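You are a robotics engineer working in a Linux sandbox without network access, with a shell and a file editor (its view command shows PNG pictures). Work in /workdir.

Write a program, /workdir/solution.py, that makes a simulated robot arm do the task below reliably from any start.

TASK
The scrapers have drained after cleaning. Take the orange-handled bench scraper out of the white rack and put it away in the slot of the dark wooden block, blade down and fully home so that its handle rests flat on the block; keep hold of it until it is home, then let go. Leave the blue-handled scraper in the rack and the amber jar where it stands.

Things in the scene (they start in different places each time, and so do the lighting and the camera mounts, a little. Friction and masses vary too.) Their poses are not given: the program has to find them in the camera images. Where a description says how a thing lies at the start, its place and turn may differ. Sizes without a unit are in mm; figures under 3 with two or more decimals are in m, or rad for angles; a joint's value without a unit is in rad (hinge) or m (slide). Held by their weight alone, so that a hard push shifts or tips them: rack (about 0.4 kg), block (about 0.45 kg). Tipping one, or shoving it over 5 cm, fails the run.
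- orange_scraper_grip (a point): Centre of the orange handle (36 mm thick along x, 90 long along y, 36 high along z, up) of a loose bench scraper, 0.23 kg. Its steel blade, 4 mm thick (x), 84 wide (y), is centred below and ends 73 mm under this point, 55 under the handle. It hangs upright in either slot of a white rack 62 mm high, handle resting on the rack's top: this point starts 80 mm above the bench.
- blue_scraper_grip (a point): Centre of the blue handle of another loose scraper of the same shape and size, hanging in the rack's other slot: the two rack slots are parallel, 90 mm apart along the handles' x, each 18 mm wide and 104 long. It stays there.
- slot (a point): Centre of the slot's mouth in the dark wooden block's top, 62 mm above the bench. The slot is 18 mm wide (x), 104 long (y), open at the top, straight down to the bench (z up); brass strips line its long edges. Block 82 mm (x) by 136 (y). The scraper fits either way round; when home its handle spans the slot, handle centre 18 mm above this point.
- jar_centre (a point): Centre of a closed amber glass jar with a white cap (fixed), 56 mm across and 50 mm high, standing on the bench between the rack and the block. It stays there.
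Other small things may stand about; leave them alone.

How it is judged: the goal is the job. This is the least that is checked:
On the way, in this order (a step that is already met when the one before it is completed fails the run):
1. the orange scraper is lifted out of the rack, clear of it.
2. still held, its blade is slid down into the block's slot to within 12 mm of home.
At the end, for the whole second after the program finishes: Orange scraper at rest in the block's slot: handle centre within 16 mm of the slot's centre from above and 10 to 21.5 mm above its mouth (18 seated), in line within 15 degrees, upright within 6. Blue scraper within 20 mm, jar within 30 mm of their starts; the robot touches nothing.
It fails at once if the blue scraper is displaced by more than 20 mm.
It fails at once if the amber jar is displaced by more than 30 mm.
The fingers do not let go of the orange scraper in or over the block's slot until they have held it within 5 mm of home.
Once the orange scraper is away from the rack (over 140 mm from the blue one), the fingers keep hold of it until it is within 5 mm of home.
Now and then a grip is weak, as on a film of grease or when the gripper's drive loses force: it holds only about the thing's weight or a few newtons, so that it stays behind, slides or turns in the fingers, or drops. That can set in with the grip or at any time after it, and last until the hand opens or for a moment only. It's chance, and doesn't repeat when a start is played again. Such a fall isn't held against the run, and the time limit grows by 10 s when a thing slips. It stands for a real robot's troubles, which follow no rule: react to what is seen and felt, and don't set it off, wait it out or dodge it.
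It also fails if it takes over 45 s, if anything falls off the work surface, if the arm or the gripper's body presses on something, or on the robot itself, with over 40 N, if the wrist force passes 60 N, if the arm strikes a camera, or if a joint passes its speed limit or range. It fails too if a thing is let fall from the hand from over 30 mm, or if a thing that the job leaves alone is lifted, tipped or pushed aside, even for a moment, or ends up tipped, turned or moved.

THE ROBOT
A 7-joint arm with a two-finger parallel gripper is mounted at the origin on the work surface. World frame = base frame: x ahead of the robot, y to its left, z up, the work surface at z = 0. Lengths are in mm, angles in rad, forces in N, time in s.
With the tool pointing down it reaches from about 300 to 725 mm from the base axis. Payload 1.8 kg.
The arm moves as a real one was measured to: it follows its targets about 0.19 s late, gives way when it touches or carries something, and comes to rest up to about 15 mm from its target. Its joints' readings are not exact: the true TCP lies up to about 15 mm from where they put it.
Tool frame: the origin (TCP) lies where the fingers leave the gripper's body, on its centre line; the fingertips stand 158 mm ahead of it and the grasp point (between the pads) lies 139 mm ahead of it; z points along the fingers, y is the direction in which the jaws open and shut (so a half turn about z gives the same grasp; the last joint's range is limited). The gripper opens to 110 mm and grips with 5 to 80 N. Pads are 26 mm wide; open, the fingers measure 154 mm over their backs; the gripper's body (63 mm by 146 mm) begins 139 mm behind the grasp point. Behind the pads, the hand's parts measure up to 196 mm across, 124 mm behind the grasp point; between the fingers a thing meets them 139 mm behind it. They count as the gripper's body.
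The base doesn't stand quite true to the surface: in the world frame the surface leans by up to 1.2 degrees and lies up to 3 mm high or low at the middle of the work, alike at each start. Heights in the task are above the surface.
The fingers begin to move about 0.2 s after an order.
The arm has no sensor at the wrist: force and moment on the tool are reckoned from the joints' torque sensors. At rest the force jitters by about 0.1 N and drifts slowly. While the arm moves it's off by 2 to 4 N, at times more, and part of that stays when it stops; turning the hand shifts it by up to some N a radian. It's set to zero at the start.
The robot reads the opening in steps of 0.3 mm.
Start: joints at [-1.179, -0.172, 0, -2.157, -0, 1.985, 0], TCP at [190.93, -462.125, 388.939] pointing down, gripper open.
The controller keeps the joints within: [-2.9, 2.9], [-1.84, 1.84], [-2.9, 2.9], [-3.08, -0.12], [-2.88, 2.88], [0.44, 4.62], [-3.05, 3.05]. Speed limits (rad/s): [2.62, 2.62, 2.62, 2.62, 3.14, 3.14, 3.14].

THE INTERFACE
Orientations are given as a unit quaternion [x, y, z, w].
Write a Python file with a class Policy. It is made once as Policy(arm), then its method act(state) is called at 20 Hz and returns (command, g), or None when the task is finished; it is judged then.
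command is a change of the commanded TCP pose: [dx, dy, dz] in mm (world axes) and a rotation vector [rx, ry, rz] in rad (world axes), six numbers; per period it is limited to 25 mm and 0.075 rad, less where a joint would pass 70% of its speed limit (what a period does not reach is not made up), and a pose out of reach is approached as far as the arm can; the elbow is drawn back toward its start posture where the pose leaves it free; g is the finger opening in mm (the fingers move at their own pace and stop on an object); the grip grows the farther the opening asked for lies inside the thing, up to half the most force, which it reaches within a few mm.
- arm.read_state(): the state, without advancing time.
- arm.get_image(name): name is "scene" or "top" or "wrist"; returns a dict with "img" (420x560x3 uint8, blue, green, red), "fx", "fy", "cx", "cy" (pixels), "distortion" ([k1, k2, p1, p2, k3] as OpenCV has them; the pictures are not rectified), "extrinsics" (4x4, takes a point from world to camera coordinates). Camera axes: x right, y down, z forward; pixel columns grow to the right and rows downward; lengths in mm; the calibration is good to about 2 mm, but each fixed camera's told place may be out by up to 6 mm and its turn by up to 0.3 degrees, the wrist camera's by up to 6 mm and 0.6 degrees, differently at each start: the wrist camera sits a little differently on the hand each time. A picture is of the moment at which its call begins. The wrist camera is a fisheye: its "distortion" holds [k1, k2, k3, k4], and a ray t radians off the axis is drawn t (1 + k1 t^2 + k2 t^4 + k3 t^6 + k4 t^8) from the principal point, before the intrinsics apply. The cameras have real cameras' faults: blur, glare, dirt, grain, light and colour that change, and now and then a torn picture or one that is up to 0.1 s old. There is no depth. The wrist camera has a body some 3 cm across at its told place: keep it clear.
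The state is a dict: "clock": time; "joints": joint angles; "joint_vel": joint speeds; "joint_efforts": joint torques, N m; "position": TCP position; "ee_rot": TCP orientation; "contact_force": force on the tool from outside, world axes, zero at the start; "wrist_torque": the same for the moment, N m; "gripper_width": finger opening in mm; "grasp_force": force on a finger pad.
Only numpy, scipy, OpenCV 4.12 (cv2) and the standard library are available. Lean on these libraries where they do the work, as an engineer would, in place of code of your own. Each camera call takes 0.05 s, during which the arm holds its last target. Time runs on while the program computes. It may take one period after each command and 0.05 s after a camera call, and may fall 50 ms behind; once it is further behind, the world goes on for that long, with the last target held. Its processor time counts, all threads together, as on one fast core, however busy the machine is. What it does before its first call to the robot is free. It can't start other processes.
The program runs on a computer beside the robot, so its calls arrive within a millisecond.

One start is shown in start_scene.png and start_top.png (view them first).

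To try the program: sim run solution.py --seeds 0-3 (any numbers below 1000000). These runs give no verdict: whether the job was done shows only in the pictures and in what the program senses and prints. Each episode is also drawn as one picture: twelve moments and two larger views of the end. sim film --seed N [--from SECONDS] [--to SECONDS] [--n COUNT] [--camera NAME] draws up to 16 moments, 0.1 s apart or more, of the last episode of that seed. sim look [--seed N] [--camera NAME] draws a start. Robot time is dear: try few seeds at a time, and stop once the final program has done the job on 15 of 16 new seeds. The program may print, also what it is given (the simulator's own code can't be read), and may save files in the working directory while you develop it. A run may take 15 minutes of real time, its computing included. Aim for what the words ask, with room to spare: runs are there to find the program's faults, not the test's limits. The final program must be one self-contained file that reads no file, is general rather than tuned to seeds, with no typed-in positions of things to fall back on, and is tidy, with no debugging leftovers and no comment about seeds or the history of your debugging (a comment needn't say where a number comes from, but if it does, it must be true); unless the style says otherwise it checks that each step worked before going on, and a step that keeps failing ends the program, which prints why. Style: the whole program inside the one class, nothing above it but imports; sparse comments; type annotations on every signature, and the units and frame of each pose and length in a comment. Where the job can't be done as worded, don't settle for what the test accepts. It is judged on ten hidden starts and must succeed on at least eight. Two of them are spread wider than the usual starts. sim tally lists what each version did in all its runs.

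View /workdir/start_scene.png

View /workdir/start_top.png

```bash
cd /workdir; ls -la; sim --help; sim run --help; sim look --help; sim film --help; nproc; python3 -V
```

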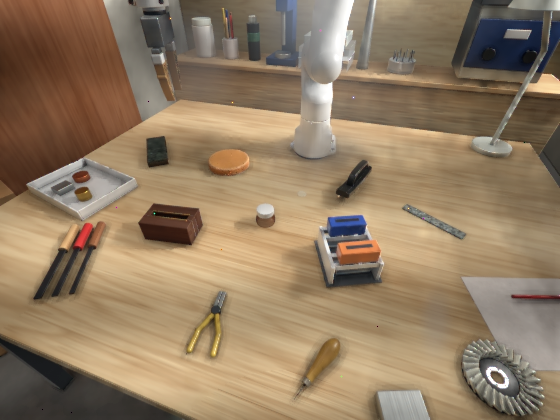

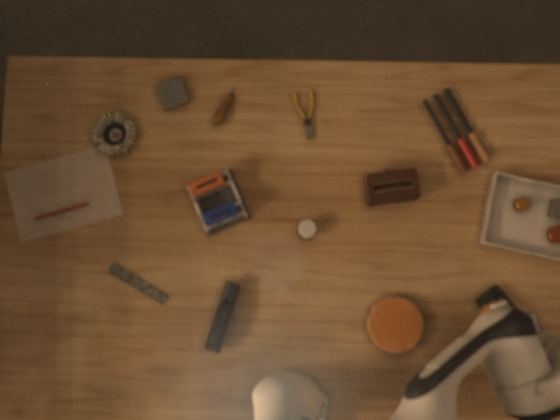

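```text
total 576
drwxr-xr-x  3 agent agent   4096 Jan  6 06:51 .
drwxr-xr-x 23 root  root    4096 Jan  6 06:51 ..
drwxr-xr-x  2 agent agent   4096 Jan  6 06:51 pics
-rw-r--r--  1 agent agent 299799 Jan  1  1970 start_scene.png
-rw-r--r--  1 agent agent 273037 Jan  1  1970 start_top.png
usage: sim [-h] {run,look,film,tally} ...

positional arguments:
  {run,look,film,tally}

options:
  -h, --help            show this help message and exit
usage: sim run [-h] [--seeds SEEDS] [--film] program

positional arguments:
  program

options:
  -h, --help     show this help message and exit
  --seeds SEEDS
  --film
usage: sim look [-h] [--seed SEED] [--camera CAMERA]

options:
  -h, --help       show this help message and exit
  --seed SEED
  --camera CAMERA
usage: sim film [-h] [--seed SEED] [--from START] [--to STOP] [--n N]
                [--camera CAMERA]

options:
  -h, --help       show this help message and exit
  --seed SEED
  --from START
  --to STOP
  --n N
  --camera CAMERA
4
Python 3.13.15
```

```bash
cd /workdir; sim look --seed 1; sim look --seed 2 --camera top; sim look --seed 2 --camera wrist; ls pics; sim tally; python3 -c "import cv2,scipy,numpy;print(cv2.__version__,scipy.__version__,numpy.__version__)"; python3 -c "import matplotlib"
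```

```text
picture: /workdir/pics/look_1.png
picture: /workdir/pics/look_2.png
picture: /workdir/pics/look_3.png
look_1.png
look_2.png
look_3.png
no runs yet
4.12.0 1.16.1 2.3.5
Traceback (most recent call last):
  File "<string>", line 1, in <module>
    import matplotlib
ModuleNotFoundError: No module named 'matplotlib'
```

View /workdir/pics/look_1.png

View /workdir/pics/look_2.png

View /workdir/pics/look_3.png

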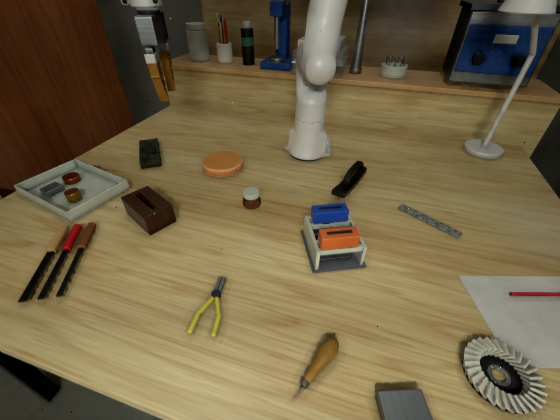

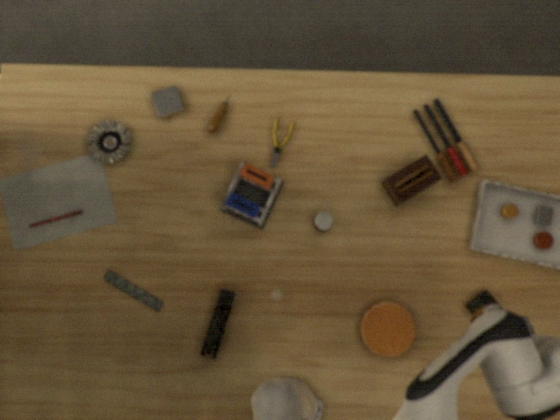

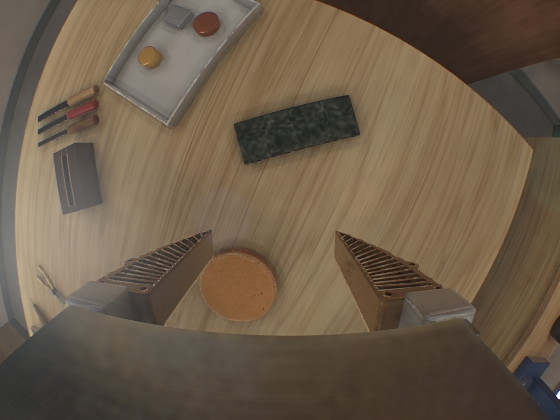

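```bash
cd /workdir; mkdir -p dev data; cat > dev/probe0.py <<'E'
import pickle, time, numpy as np, os
class Policy:
    def __init__(s, arm):
        s.arm=arm
    def act(s, st):
        d={'st':st}
        for n in ('scene','top','wrist'):
            d[n]=[s.arm.get_image(n) for _ in range(2)]
        np.set_printoptions(precision=3,suppress=True)
        print(st)
        for n in ('scene','top','wrist'):
            print(n,{k:v for k,v in d[n][0].items() if k!='img'})
        pickle.dump(d,open('data/start_%d.pkl'%(time.time()*1000),'wb'))
        return None
E
time sim run dev/probe0.py --seeds 0-5; ls data
```

```text
seed 0: ran (1.6 s)
  peaks (forces smoothed over 0.04 s; joint_speed as a share of its limit): {'wrist_N': 0.07, 'joint_speed': 0.0}
  printed:
    {'clock': 0.0, 'joints': array([-1.179, -0.17 ,  0.   , -2.156, -0.   ,  1.985,  0.   ]), 'joint_vel': array([-0.001, -0.001, -0.001, -0.   ,  0.001,  0.002, -0.   ]), 'joint_efforts': array([ -0.295, -26.877,  -0.514,  25.236,   0.732,   2.666,   0.056]), 'position': array([ 191.025, -462.329,  388.308]), 'ee_rot': array([ 0.831, -0.556, -0.001, -0.   ]), 'contact_force': array([0., 0., 0.]), 'wrist_torque': array([-0.001, -0.001, -0.002]), 'grasp_force': 0.0, 'gripper_width': 110.432}
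    scene {'fx': 290.65555555555557, 'fy': 290.65555555555557, 'cx': 279.5, 'cy': 209.5, 'distortion': array([ 0.001, -0.   ,  0.   ,  0.   ,  0.   ]), 'extrinsics': array([[  -0.351,    0.936,    0.018,  142.111],
           [   0.606,    0.242,   -0.758, -239.163],
           [  -0.714,   -0.255,   -0.652, 1185.492],
           [   0.   ,    0.   ,    0.   ,    1.   ]])}
    top {'fx': 533.1666666666667, 'fy': 533.1666666666667, 'cx': 286.26666666666665, 'cy': 221.39999999999998, 'distortion': array([-0.004,  0.   ,  0.   ,  0.   ,  0.   ]), 'extrinsics': array([[  -0.007,   -1.   ,   -0.012,   17.531],
           [  -0.993,    0.009,   -0.116,  501.237],
           [   0.116,    0.011,   -0.993, 1425.577],
           [   0.   ,    0.   ,    0.   ,    1.   ]])}
    wrist {'fx': 262.8535, 'fy': 262.95149999999995, 'cx': 284.55400000000003, 'cy': 215.709, 'distortion': array([-0.025,  0.004, -0.004,  0.001]), 'extrinsics': array([[ -0.924,  -0.381,   0.   , -11.436],
           [ -0.373,   0.905,   0.206, 462.387],
           [ -0.079,   0.19 ,  -0.979, 558.154],
           [  0.   ,   0.   ,   0.   ,   1.   ]])}
seed 1: ran (1.6 s)
  peaks (forces smoothed over 0.04 s; joint_speed as a share of its limit): {'wrist_N': 0.07, 'joint_speed': 0.0}
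  printed:
    {'clock': 0.0, 'joints': array([-1.179, -0.17 ,  0.   , -2.156,  0.   ,  1.985, -0.   ]), 'joint_vel': array([-0.001, -0.001,  0.002,  0.001,  0.001,  0.001,  0.   ]), 'joint_efforts': array([ -0.294, -26.868,  -0.509,  25.247,   0.74 ,   2.67 ,   0.056]), 'position': array([ 191.025, -462.331,  388.305]), 'ee_rot': array([ 0.831, -0.556, -0.001, -0.   ]), 'contact_force': array([0., 0., 0.]), 'wrist_torque': array([ 0.002, -0.005,  0.001]), 'grasp_force': 0.0, 'gripper_width': 110.432}
    scene {'fx': 290.65555555555557, 'fy': 290.65555555555557, 'cx': 279.5, 'cy': 209.5, 'distortion': array([ 0.001, -0.   ,  0.   ,  0.   ,  0.   ]), 'extrinsics': array([[  -0.303,    0.953,    0.019,  109.604],
           [   0.598,    0.205,   -0.775, -240.147],
           [  -0.742,   -0.224,   -0.632, 1168.894],
           [   0.   ,    0.   ,    0.   ,    1.   ]])}
    top {'fx': 533.1666666666667, 'fy': 533.1666666666667, 'cx': 286.26666666666665, 'cy': 221.39999999999998, 'distortion': array([-0.004,  0.   ,  0.   ,  0.   ,  0.   ]), 'extrinsics': array([[  -0.02 ,   -1.   ,   -0.017,   39.831],
           [  -0.992,    0.022,   -0.124,  496.396],
           [   0.124,    0.015,   -0.992, 1444.695],
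           [   0.   ,    0.   ,    0.   ,    1.   ]])}
    wrist {'fx': 262.8535, 'fy': 262.95149999999995, 'cx': 284.55400000000003, 'cy': 215.709, 'distortion': array([-0.025,  0.004, -0.004,  0.001]), 'extrinsics': array([[ -0.924,  -0.381,   0.   , -11.432],
           [ -0.373,   0.905,   0.206, 462.387],
           [ -0.079,   0.19 ,  -0.979, 558.157],
           [  0.   ,   0.   ,   0.   ,   1.   ]])}
seed 2: ran (1.6 s)
  peaks (forces smoothed over 0.04 s; joint_speed as a share of its limit): {'wrist_N': 0.07, 'joint_speed': 0.0}
  printed:
    {'clock': 0.0, 'joints': array([-1.179, -0.17 ,  0.   , -2.156, -0.   ,  1.985,  0.   ]), 'joint_vel': array([ 0.001, -0.   ,  0.001, -0.001,  0.001,  0.001, -0.   ]), 'joint_efforts': array([ -0.296, -26.876,  -0.523,  25.236,   0.734,   2.667,   0.046]), 'position': array([ 191.028, -462.331,  388.307]), 'ee_rot': array([ 0.831, -0.556, -0.001, -0.   ]), 'contact_force': array([0., 0., 0.]), 'wrist_torque': array([ 0.001,  0.003, -0.001]), 'grasp_force': 0.0, 'gripper_width': 110.432}
    scene {'fx': 290.65555555555557, 'fy': 290.65555555555557, 'cx': 279.5, 'cy': 209.5, 'distortion': array([ 0.001, -0.   ,  0.   ,  0.   ,  0.   ]), 'extrinsics': array([[  -0.357,    0.934,   -0.008,  165.594],
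           [   0.599,    0.223,   -0.769, -244.708],
           [  -0.717,   -0.28 ,   -0.639, 1192.823],
           [   0.   ,    0.   ,    0.   ,    1.   ]])}
    top {'fx': 533.1666666666667, 'fy': 533.1666666666667, 'cx': 286.26666666666665, 'cy': 221.39999999999998, 'distortion': array([-0.004,  0.   ,  0.   ,  0.   ,  0.   ]), 'extrinsics': array([[   0.014,   -1.   ,    0.009,    6.789],
           [  -0.993,   -0.015,   -0.121,  505.107],
           [   0.121,   -0.007,   -0.993, 1450.714],
           [   0.   ,    0.   ,    0.   ,    1.   ]])}
    wrist {'fx': 262.8535, 'fy': 262.95149999999995, 'cx': 284.55400000000003, 'cy': 215.709, 'distortion': array([-0.025,  0.004, -0.004,  0.001]), 'extrinsics': array([[ -0.924,  -0.381,   0.   , -11.433],
           [ -0.373,   0.905,   0.206, 462.381],
           [ -0.079,   0.19 ,  -0.979, 558.16 ],
           [  0.   ,   0.   ,   0.   ,   1.   ]])}
seed 3: ran (1.6 s)
  peaks (forces smoothed over 0.04 s; joint_speed as a share of its limit): {'wrist_N': 0.07, 'joint_speed': 0.0}
  printed:
    {'clock': 0.0, 'joints': array([-1.179, -0.17 ,  0.   , -2.156,  0.   ,  1.985,  0.   ]), 'joint_vel': array([ 0.   ,  0.   ,  0.   , -0.001,  0.   , -0.   , -0.   ]), 'joint_efforts': array([ -0.286, -26.872,  -0.518,  25.227,   0.734,   2.672,   0.058]), 'position': array([ 191.026, -462.331,  388.307]), 'ee_rot': array([ 0.831, -0.556, -0.001, -0.   ]), 'contact_force': array([0., 0., 0.]), 'wrist_torque': array([-0.001, -0.002, -0.003]), 'grasp_force': 0.0, 'gripper_width': 110.432}
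    scene {'fx': 290.65555555555557, 'fy': 290.65555555555557, 'cx': 279.5, 'cy': 209.5, 'distortion': array([ 0.001, -0.   ,  0.   ,  0.   ,  0.   ]), 'extrinsics': array([[  -0.341,    0.94 ,    0.004,  153.827],
           [   0.604,    0.222,   -0.765, -248.241],
           [  -0.72 ,   -0.258,   -0.644, 1190.559],
           [   0.   ,    0.   ,    0.   ,    1.   ]])}
    top {'fx': 533.1666666666667, 'fy': 533.1666666666667, 'cx': 286.26666666666665, 'cy': 221.39999999999998, 'distortion': array([-0.004,  0.   ,  0.   ,  0.   ,  0.   ]), 'extrinsics': array([[   0.023,   -1.   ,   -0.019,   27.922],
           [  -0.995,   -0.022,   -0.096,  481.551],
           [   0.096,    0.021,   -0.995, 1462.01 ],
           [   0.   ,    0.   ,    0.   ,    1.   ]])}
    wrist {'fx': 262.8535, 'fy': 262.95149999999995, 'cx': 284.55400000000003, 'cy': 215.709, 'distortion': array([-0.025,  0.004, -0.004,  0.001]), 'extrinsics': array([[ -0.924,  -0.381,   0.   , -11.435],
           [ -0.373,   0.905,   0.206, 462.386],
           [ -0.079,   0.19 ,  -0.979, 558.155],
           [  0.   ,   0.   ,   0.   ,   1.   ]])}
seed 4: ran (1.6 s)
  peaks (forces smoothed over 0.04 s; joint_speed as a share of its limit): {'wrist_N': 0.07, 'joint_speed': 0.0}
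  printed:
    {'clock': 0.0, 'joints': array([-1.179, -0.17 ,  0.   , -2.156,  0.   ,  1.985, -0.   ]), 'joint_vel': array([-0.   , -0.001, -0.   ,  0.   ,  0.001,  0.   , -0.   ]), 'joint_efforts': array([ -0.292, -26.884,  -0.522,  25.238,   0.73 ,   2.679,   0.044]), 'position': array([ 191.027, -462.331,  388.308]), 'ee_rot': array([ 0.831, -0.556, -0.001, -0.   ]), 'contact_force': array([0., 0., 0.]), 'wrist_torque': array([ 0.005, -0.004,  0.006]), 'grasp_force': 0.0, 'gripper_width': 110.432}
    scene {'fx': 290.65555555555557, 'fy': 290.65555555555557, 'cx': 279.5, 'cy': 209.5, 'distortion': array([ 0.001, -0.   ,  0.   ,  0.   ,  0.   ]), 'extrinsics': array([[  -0.326,    0.945,    0.004,  112.381],
           [   0.585,    0.205,   -0.785, -216.838],
           [  -0.743,   -0.253,   -0.62 , 1203.931],
           [   0.   ,    0.   ,    0.   ,    1.   ]])}
    top {'fx': 533.1666666666667, 'fy': 533.1666666666667, 'cx': 286.26666666666665, 'cy': 221.39999999999998, 'distortion': array([-0.004,  0.   ,  0.   ,  0.   ,  0.   ]), 'extrinsics': array([[   0.012,   -1.   ,   -0.025,   27.661],
           [  -0.992,   -0.009,   -0.126,  502.113],
           [   0.126,    0.026,   -0.992, 1446.556],
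           [   0.   ,    0.   ,    0.   ,    1.   ]])}
    wrist {'fx': 262.8535, 'fy': 262.95149999999995, 'cx': 284.55400000000003, 'cy': 215.709, 'distortion': array([-0.025,  0.004, -0.004,  0.001]), 'extrinsics': array([[ -0.924,  -0.381,   0.   , -11.43 ],
           [ -0.373,   0.905,   0.206, 462.389],
           [ -0.079,   0.19 ,  -0.979, 558.157],
           [  0.   ,   0.   ,   0.   ,   1.   ]])}
seed 5: ran (1.6 s)
  peaks (forces smoothed over 0.04 s; joint_speed as a share of its limit): {'wrist_N': 0.07, 'joint_speed': 0.0}
  printed:
    {'clock': 0.0, 'joints': array([-1.179, -0.17 ,  0.   , -2.156,  0.   ,  1.985, -0.   ]), 'joint_vel': array([-0.001, -0.002,  0.001, -0.   ,  0.001, -0.001, -0.001]), 'joint_efforts': array([ -0.288, -26.886,  -0.513,  25.223,   0.728,   2.664,   0.06 ]), 'position': array([ 191.025, -462.328,  388.305]), 'ee_rot': array([ 0.831, -0.556, -0.001, -0.   ]), 'contact_force': array([0., 0., 0.]), 'wrist_torque': array([-0.   ,  0.001,  0.002]), 'grasp_force': 0.0, 'gripper_width': 110.432}
    scene {'fx': 290.65555555555557, 'fy': 290.65555555555557, 'cx': 279.5, 'cy': 209.5, 'distortion': array([ 0.001, -0.   ,  0.   ,  0.   ,  0.   ]), 'extrinsics': array([[  -0.36 ,    0.933,    0.028,  160.46 ],
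           [   0.59 ,    0.251,   -0.767, -231.842],
           [  -0.722,   -0.26 ,   -0.641, 1181.012],
           [   0.   ,    0.   ,    0.   ,    1.   ]])}
    top {'fx': 533.1666666666667, 'fy': 533.1666666666667, 'cx': 286.26666666666665, 'cy': 221.39999999999998, 'distortion': array([-0.004,  0.   ,  0.   ,  0.   ,  0.   ]), 'extrinsics': array([[  -0.016,   -1.   ,    0.   ,   24.417],
           [  -0.993,    0.016,   -0.113,  489.462],
           [   0.113,   -0.002,   -0.994, 1440.717],
           [   0.   ,    0.   ,    0.   ,    1.   ]])}
    wrist {'fx': 262.8535, 'fy': 262.95149999999995, 'cx': 284.55400000000003, 'cy': 215.709, 'distortion': array([-0.025,  0.004, -0.004,  0.001]), 'extrinsics': array([[ -0.924,  -0.381,   0.   , -11.436],
           [ -0.373,   0.905,   0.206, 462.381],
           [ -0.079,   0.19 ,  -0.979, 558.159],
           [  0.   ,   0.   ,   0.   ,   1.   ]])}
6 run
start_1799218364753.pkl
start_1799218364762.pkl
start_1799218368151.pkl
start_1799218368509.pkl
start_1799218376397.pkl
start_1799218376437.pkl

real	0m25.987s
user	0m0.032s
sys	0m0.016s
```

```bash
cd /workdir; cat > dev/mont.py <<'E'
import pickle,glob,cv2,numpy as np
from scipy.spatial.transform import Rotation as R
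np.set_printoptions(precision=3,suppress=True)
fs=sorted(glob.glob('data/start_*.pkl'))
def ortho(c,z=62,x0=250,x1=800,y0=-400,y1=400,s=1.25):
    X,Y=np.meshgrid(np.arange(x1,x0,-s),np.arange(y1,y0,-s),indexing='ij')
    P=np.stack([X,Y,0*X+z,0*X+1],-1)@c['extrinsics'].T
    u=P[...,0]/P[...,2]*c['fx']+c['cx'];v=P[...,1]/P[...,2]*c['fy']+c['cy']
    return cv2.remap(c['img'],u.astype('f'),v.astype('f'),cv2.INTER_CUBIC)
rows=[]
for f in fs:
    d=pickle.load(open(f,'rb'))
    rows.append(ortho(d['top'][0]))
cv2.imwrite('pics/m.png',np.vstack([np.hstack(rows[:3]),np.hstack(rows[3:6])]))
cv2.imwrite('pics/m2.png',np.vstack([np.hstack([pickle.load(open(f,'rb'))['wrist'][0]['img'] for f in g]) for g in (fs[:3],fs[3:6])]))
st=d['st'];T=np.eye(4);T[:3,:3]=R.from_quat(st['ee_rot']).as_matrix();T[:3,3]=st['position']
print(T);print(np.linalg.inv(d['wrist'][0]['extrinsics']@T))
for n in('top','scene'):print(np.linalg.inv(d[n][0]['extrinsics']))
E
python3 dev/mont.py
```

View /workdir/pics/m.png

View /workdir/pics/m2.png

```text
[[   0.382   -0.924   -0.     191.027]
 [  -0.924   -0.382    0.001 -462.331]
 [  -0.001    0.      -1.     388.308]
 [   0.       0.       0.       1.   ]]
[[ -0.     -0.979  -0.205  67.022]
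 [  1.     -0.      0.     11.559]
 [ -0.     -0.205   0.979 -62.845]
 [  0.      0.      0.      1.   ]]
[[   0.012   -0.992    0.126  315.326]
 [  -1.      -0.009    0.026   -5.522]
 [  -0.025   -0.126   -0.992 1498.648]
 [   0.       0.       0.       1.   ]]
[[  -0.326    0.585   -0.743 1057.583]
 [   0.945    0.205   -0.253  243.078]
 [   0.004   -0.785   -0.62   575.785]
 [   0.       0.       0.       1.   ]]
```

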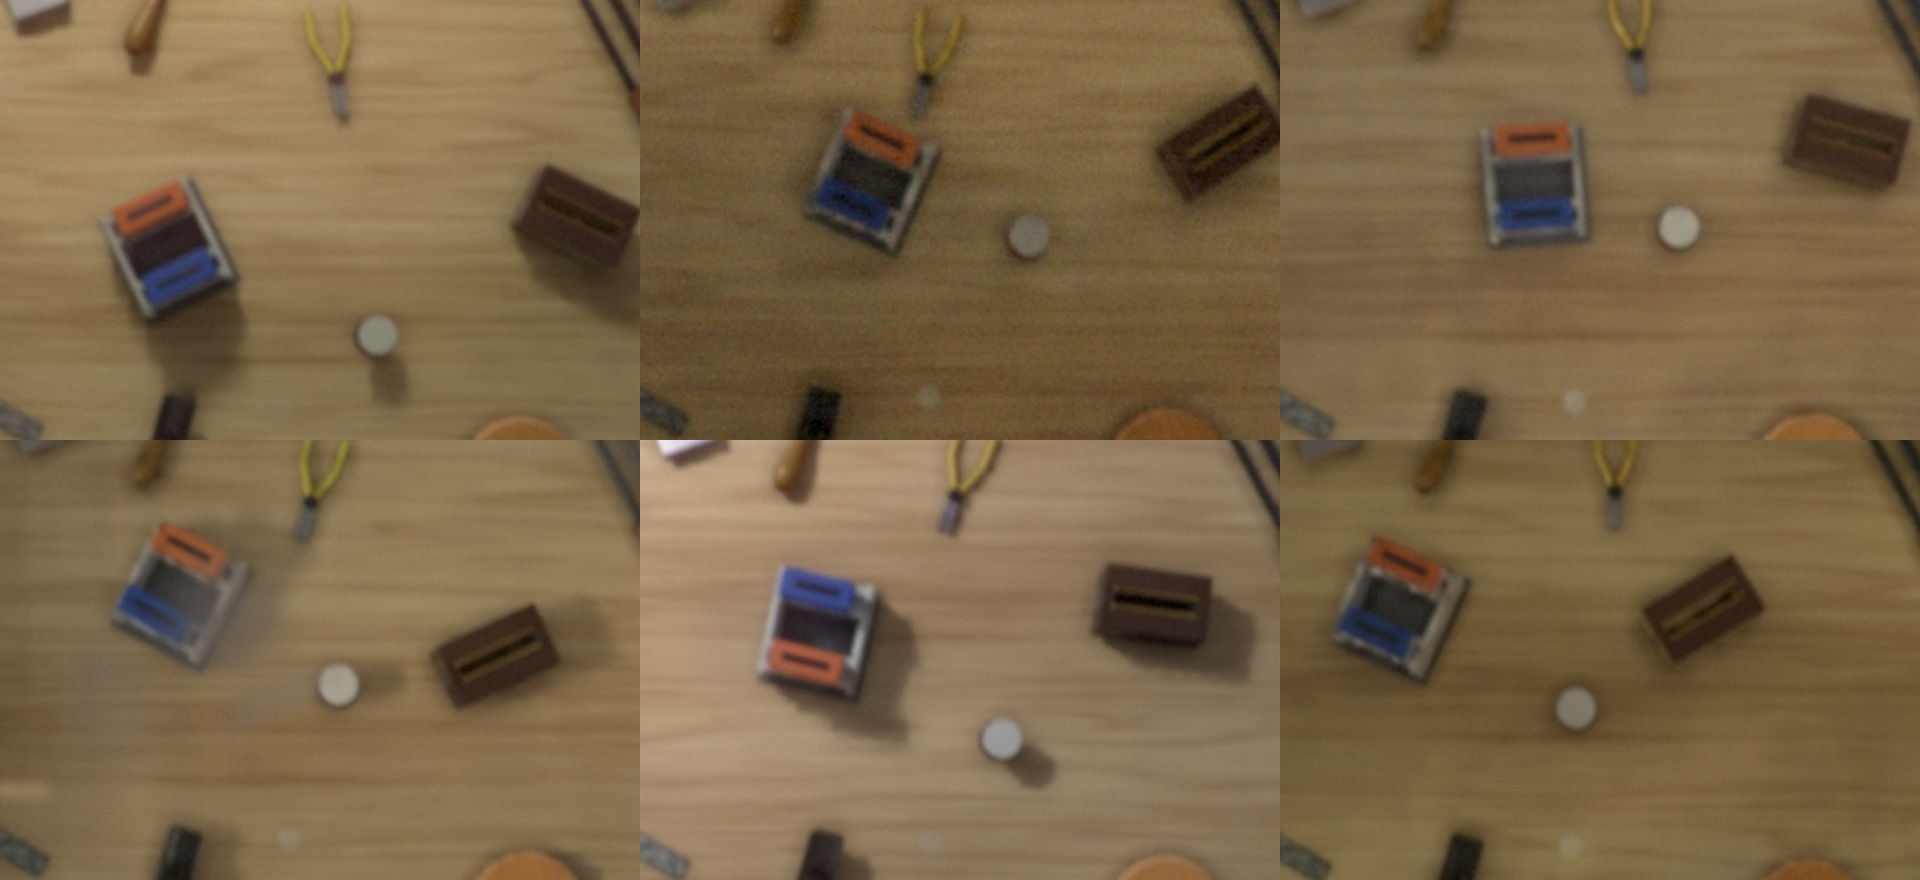

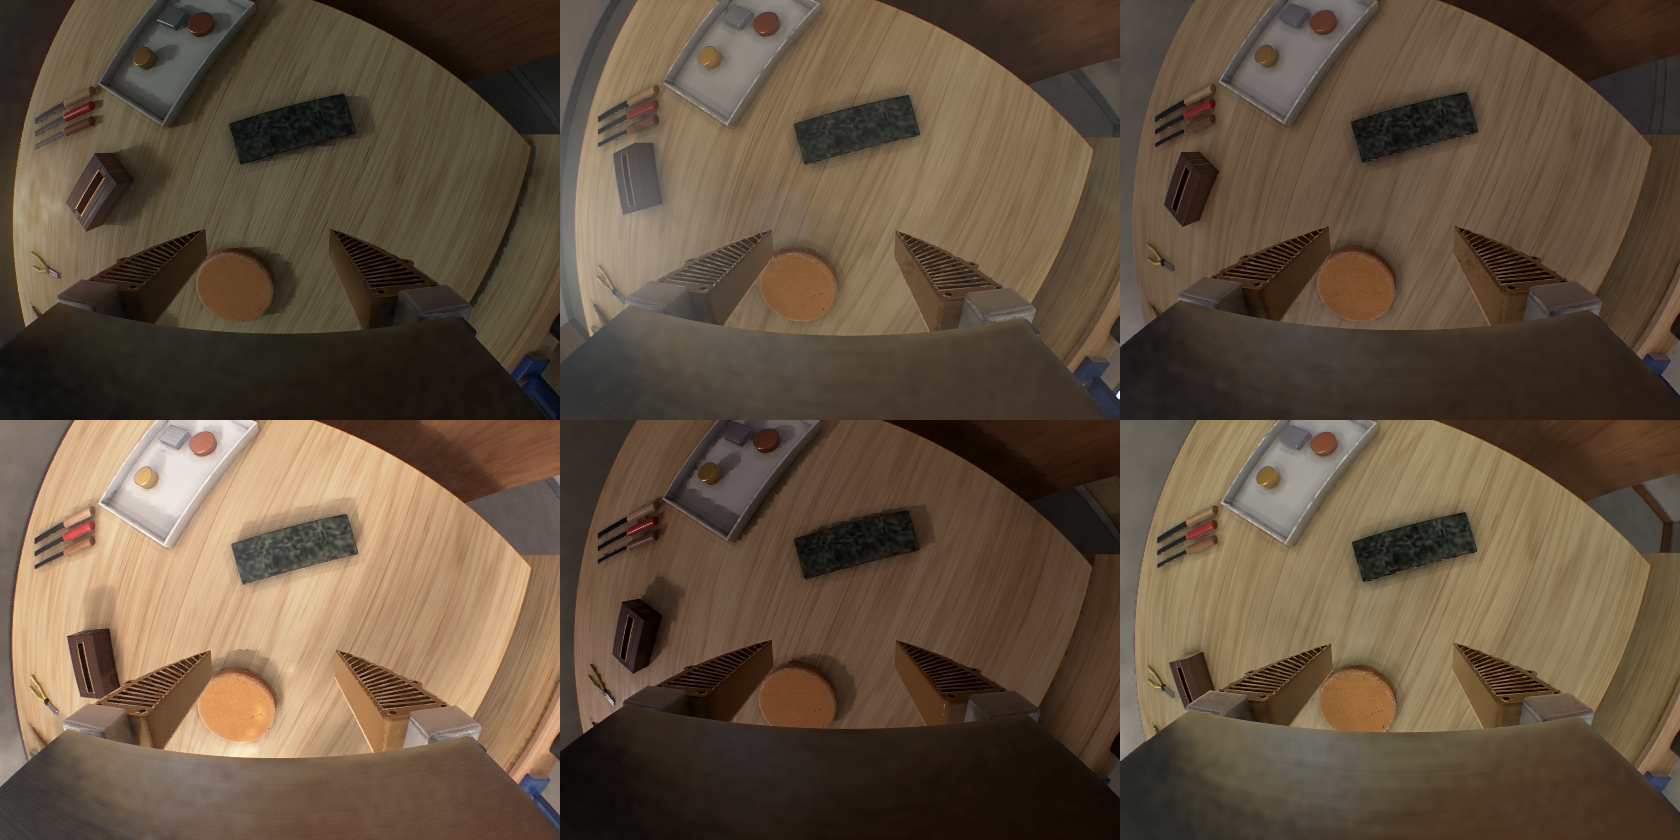

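```bash
cd /workdir; cat > dev/col.py <<'E'
exec(open('dev/mont.py').read().split('rows=[]')[0])
rows=[]
for f in fs:
    d=pickle.load(open(f,'rb'))
    o=ortho(d['top'][0],62,100,850,-600,600,3).astype('f')
    L=np.log(cv2.GaussianBlur(o,(0,0),0.8)+4);L-=np.median(L.reshape(-1,3),0)
    lum=L.mean(-1);rg=L[...,2]-L[...,1];bg=L[...,0]-L[...,1]
    rows.append(np.hstack([np.clip(128+k*a,0,255) for a,k in((lum,100),(rg,200),(bg,120))]))
cv2.imwrite('pics/m.png',np.vstack(rows))
E
python3 dev/col.py
```

View /workdir/pics/m.png

```text
[ WARN:0@0.680] global loadsave.cpp:1063 imwrite_ Unsupported depth image for selected encoder is fallbacked to CV_8U.
```

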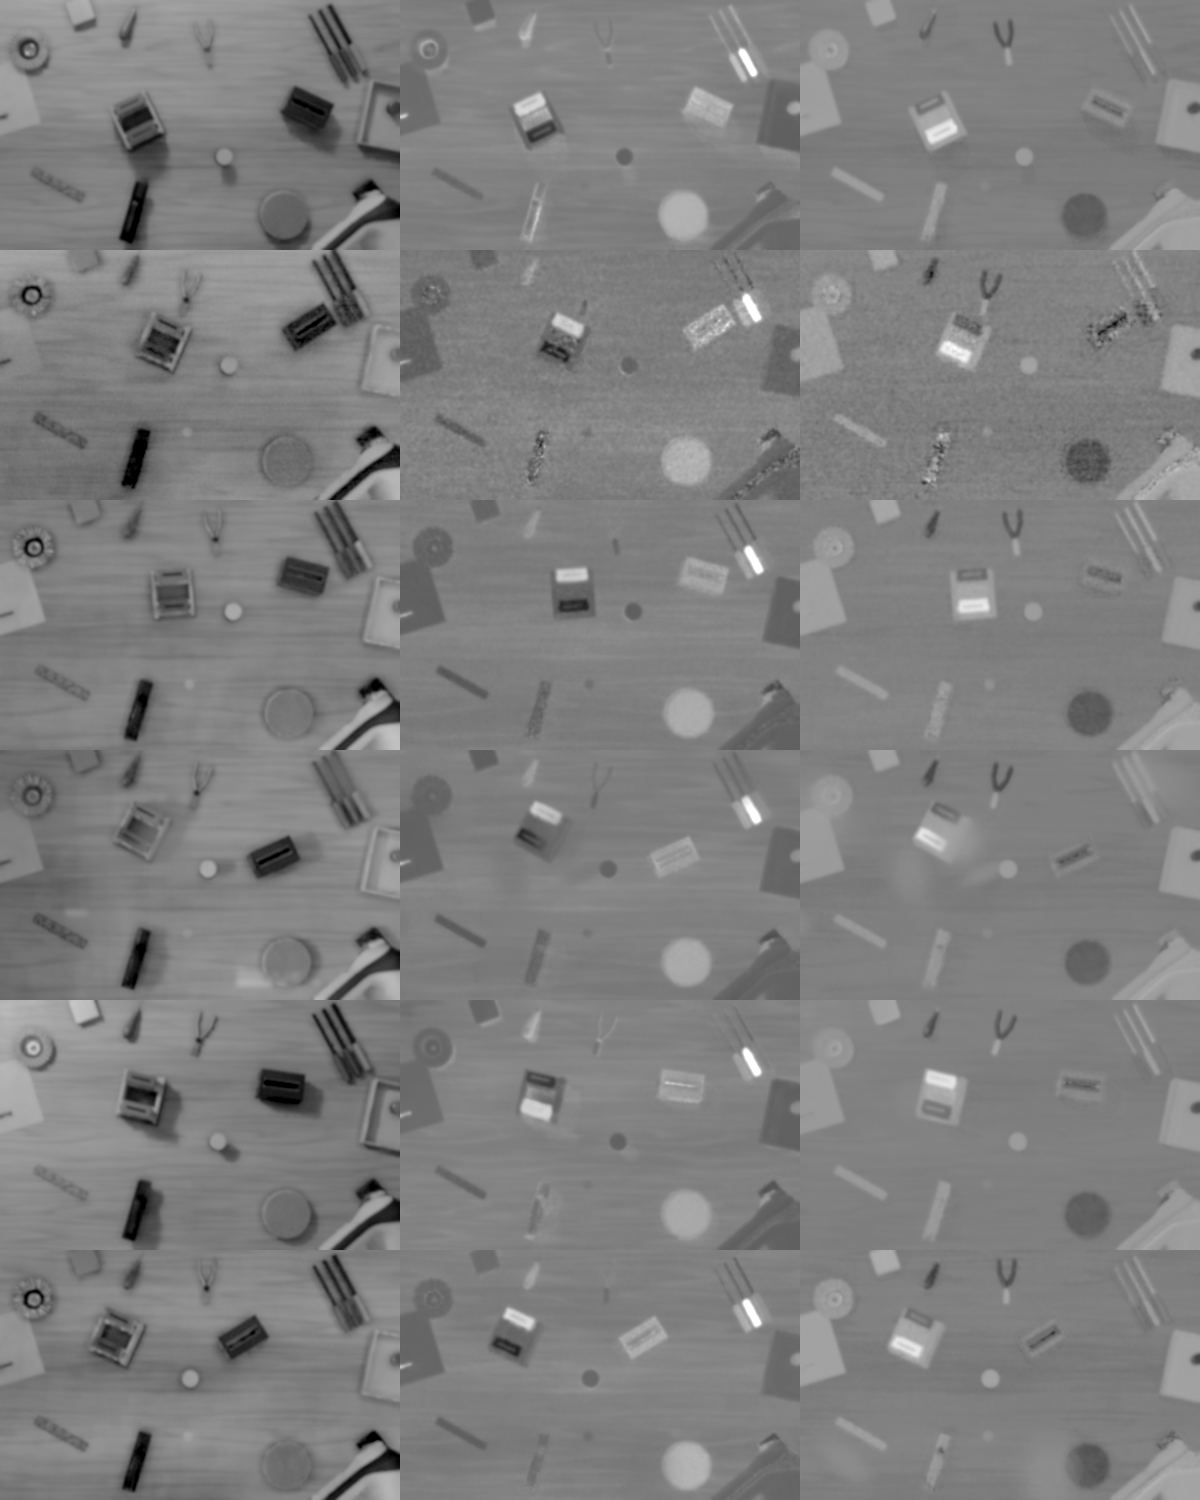

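```bash
cd /workdir; cat > dev/probe1.py <<'E'
import pickle, time, numpy as np, cv2
from scipy.spatial.transform import Rotation as R
class Policy:
    def __init__(s, arm):
        s.arm=arm; s.gen=None; s.g=110; s.log=[]; s.pics=[]
    def act(s, st):
        s.st=st
        if s.gen is None:
            s.cp=st['position'].copy(); s.cr=R.from_quat(st['ee_rot']); s.gen=s.run()
        s.log.append((st,s.cp.copy(),s.cr.as_quat()))
        c=next(s.gen,None)
        if c is None:
            pickle.dump((s.log,s.pics),open('data/p1_%d.pkl'%(time.time()*1000),'wb')); return None
        return c,s.g
    def step(s,p,r):
        c=np.r_[p-s.cp,(r*s.cr.inv()).as_rotvec()]; s.cp=p.copy(); s.cr=r; return c
    def move(s,p,yaw,v=300):
        p=np.array(p,float); r=R.from_euler('xz',[np.pi,yaw]); p0,r0=s.cp.copy(),s.cr; w=(r*r0.inv()).as_rotvec()
        n=int(max(np.linalg.norm(p-p0)/v,np.linalg.norm(w)/0.9,0.4)*1.5*20)
        for i in range(1,n+1):
            a=i/n;a=a*a*(3-2*a)
            yield s.step(p0+a*(p-p0),R.from_rotvec(w*a)*r0)
        for i in range(16): yield np.zeros(6)
        print(round(s.st['clock'],2),'err',(s.st['position']-p).round(1),np.degrees((R.from_quat(s.st['ee_rot'])*r.inv()).as_rotvec()).round(2),s.st['contact_force'].round(1))
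    def snap(s,tag):
        s.pics.append((tag,s.arm.read_state(),s.arm.get_image('wrist'),s.arm.get_image('scene')))
    def coarse(s,c):
        S=4.;xs=np.arange(200,850,S);ys=np.arange(-600,600,S)
        X,Y=np.meshgrid(xs,ys,indexing='ij')
        def feat(z):
            P=np.stack([X,Y,0*X+z,0*X+1],-1)@c['extrinsics'].T
            u=P[...,0]/P[...,2]*c['fx']+c['cx'];v=P[...,1]/P[...,2]*c['fy']+c['cy']
            o=cv2.remap(cv2.GaussianBlur(c['img'].astype('f'),(0,0),.8),u.astype('f'),v.astype('f'),cv2.INTER_LINEAR,borderMode=cv2.BORDER_REPLICATE)
            L=np.log(o+6);L-=np.median(L.reshape(-1,3),0)
            return L.mean(-1),L[...,2]-L[...,1],L[...,0]-L[...,1]
        k=np.arange(-32,33)*S;KX,KY=np.meshgrid(k,k,indexing='ij')
        def box(a,w,l,off=0):
            u=KX*np.cos(a)+KY*np.sin(a);v=-KX*np.sin(a)+KY*np.cos(a)
            m=np.clip((l/2-abs(u))/S+.5,0,1)*np.clip((w/2-abs(v-off))/S+.5,0,1)
            return m.astype('f')
        def con(a,w,l,off=0):
            i=box(a,w,l,off);o=box(a,w+24,l+24,off)-i
            return i/i.sum()-o/o.sum()
        _,rg,bg=feat(95);best=(-9,)
        rg=np.clip(rg,-.1,.45);bg=np.clip(bg,0,1)
        for a in np.radians(np.arange(0,360,6)):
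            m=np.minimum(2*cv2.filter2D(rg,-1,con(a,36,90)),cv2.filter2D(bg,-1,con(a,36,90,90)))+cv2.filter2D(rg,-1,con(a,36,90))
            i=np.unravel_index(m.argmax(),m.shape)
            if m[i]>best[0]:best=(m[i],X[i],Y[i],a)
        lum,rg,bg=feat(55);f=np.clip(np.minimum(-lum/.5,rg/.15+.3),0,1);b2=(-9,)
        for a in np.radians(np.arange(0,180,6)):
            m=cv2.filter2D(f,-1,con(a,86,140))
            i=np.unravel_index(m.argmax(),m.shape)
            if m[i]>b2[0]:b2=(m[i],X[i],Y[i],a)
        print(best,b2);return best,b2
    def run(s):
        h,b=s.coarse(s.arm.get_image('top'))
        yb=b[3]%np.pi-np.pi;yh=h[3]%np.pi-np.pi
        s.snap('start')
        for z in (330,280):
            yield from s.move([b[1],b[2],z],yb); s.snap('block')
        s.g=70
        yield from s.move([h[1],h[2],330],yh); s.snap('h')
        yield from s.move([h[1],h[2],280],yh); s.snap('h')
        for d in (2,4):
            yield from s.move([h[1]+d,h[2]+d,280],yh)
        s.g=0
        for i in range(30): yield np.zeros(6)
        s.snap('closed')
E
time sim run dev/probe1.py --seeds 0-2
cat > dev/m1.py <<'E'
import pickle,glob,cv2,numpy as np
rows=[]
for f in sorted(glob.glob('data/p1_*')):
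    log,p=pickle.load(open(f,'rb'))
    rows.append(np.hstack([cv2.resize(p[i][2]['img'][60:340,140:420],None,fx=1.7,fy=1.7,interpolation=cv2.INTER_CUBIC) for i in (2,3,4,5)]))
cv2.imwrite('pics/m.png',np.vstack(rows))
E
python3 dev/m1.py
```

View /workdir/pics/m.png

```text
seed 0: ran (16.29 s, 1.54 s of it while the program computed)
  peaks (forces smoothed over 0.04 s; joint_speed as a share of its limit): {'wrist_N': 1.1, 'joint_speed': 0.39}
  printed:
    (np.float32(0.5778785), np.float64(656.0), np.float64(160.0), np.float64(1.0471975511965976)) (np.float32(0.565697), np.float64(532.0), np.float64(-220.0), np.float64(1.9896753472735358))
    4.59 err [-4.9  2.1 -2. ] [0.65 0.12 0.34] [-1.3  1.6 -0.9]
    6.09 err [-0.4  0.4 -2.8] [1.01 0.67 0.34] [-0.9  0.5 -0.1]
    8.99 err [-3.1 -2.1 -2.8] [ 0.29 -0.22  0.58] [ 2.5 -2.   0.1]
    10.49 err [-0.  -2.3 -3.6] [-0.8   0.95  0.48] [ 3.1 -3.7  1. ]
    11.99 err [-2.3 -2.8 -4.1] [-0.88  0.94  0.16] [ 3.4 -4.1  0.4]
    13.39 err [-4.1 -3.2 -3.4] [-0.88  0.85  0.03] [ 3.6 -4.1 -0. ]
seed 1: ran (16.75 s, 1.6 s of it while the program computed)
  peaks (forces smoothed over 0.04 s; joint_speed as a share of its limit): {'wrist_N': 1.2, 'joint_speed': 0.38}
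  printed:
    (np.float32(0.6310741), np.float64(536.0), np.float64(208.0), np.float64(1.9896753472735358)) (np.float32(0.5527775), np.float64(532.0), np.float64(-324.0), np.float64(1.1519173063162575))
    4.4 err [-3.1  1.6 -3. ] [ 0.16 -0.37  0.55] [-3.1  2.6 -1.6]
    5.9 err [-0.9 -0.6 -3.4] [0.4  1.   0.49] [-2.8  1.4  2.1]
    9.45 err [-3.1 -1.5 -2.8] [ 0.61 -0.26  0.11] [-0.5  1.2  0.6]
    10.95 err [-0.6 -0.6 -2.9] [0.17 1.26 0.12] [1.3 0.9 1.1]
    12.45 err [-2.4 -2.2 -3.5] [-0.35  1.01  0.19] [1.3 0.4 0.9]
    13.85 err [-3.9 -3.4 -2.9] [-0.63  0.79  0.28] [1.1 0.7 0.7]
seed 2: ran (16.76 s, 1.76 s of it while the program computed)
  peaks (forces smoothed over 0.04 s; joint_speed as a share of its limit): {'wrist_N': 1.07, 'joint_speed': 0.36}
  printed:
    (np.float32(0.7238093), np.float64(624.0), np.float64(96.0), np.float64(1.1519173063162575)) (np.float32(0.55641913), np.float64(624.0), np.float64(-328.0), np.float64(2.0943951023931953))
    4.96 err [-3.2  0.3 -2.6] [-0.38 -0.33  0.4 ] [2.2 1.1 1.5]
    6.46 err [-0.8 -0.9 -3.8] [-0.17  1.05 -0.17] [-0.4 -0.6  2.1]
    9.46 err [ 1.7 -2.4 -7.4] [-0.52 -0.16  0.84] [-0.5 -1.8 -0.4]
    10.96 err [-0.2 -2.5 -3.1] [-0.8   1.01  0.73] [-0.7 -2.4 -0.3]
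    12.46 err [-2.3 -2.9 -3.2] [-0.83  1.    0.64] [-0.1 -3.1 -0.3]
    13.86 err [-4.5 -3.3 -3.2] [-0.83  0.97  0.64] [-0.4 -3.6 -0.5]
seed 0 drawn, picture: /workdir/pics/film_9_0.png
seed 1 drawn, picture: /workdir/pics/film_9_1.png
seed 2 drawn, picture: /workdir/pics/film_9_2.png
3 run

real	0m49.817s
user	0m0.051s
sys	0m0.018s
```

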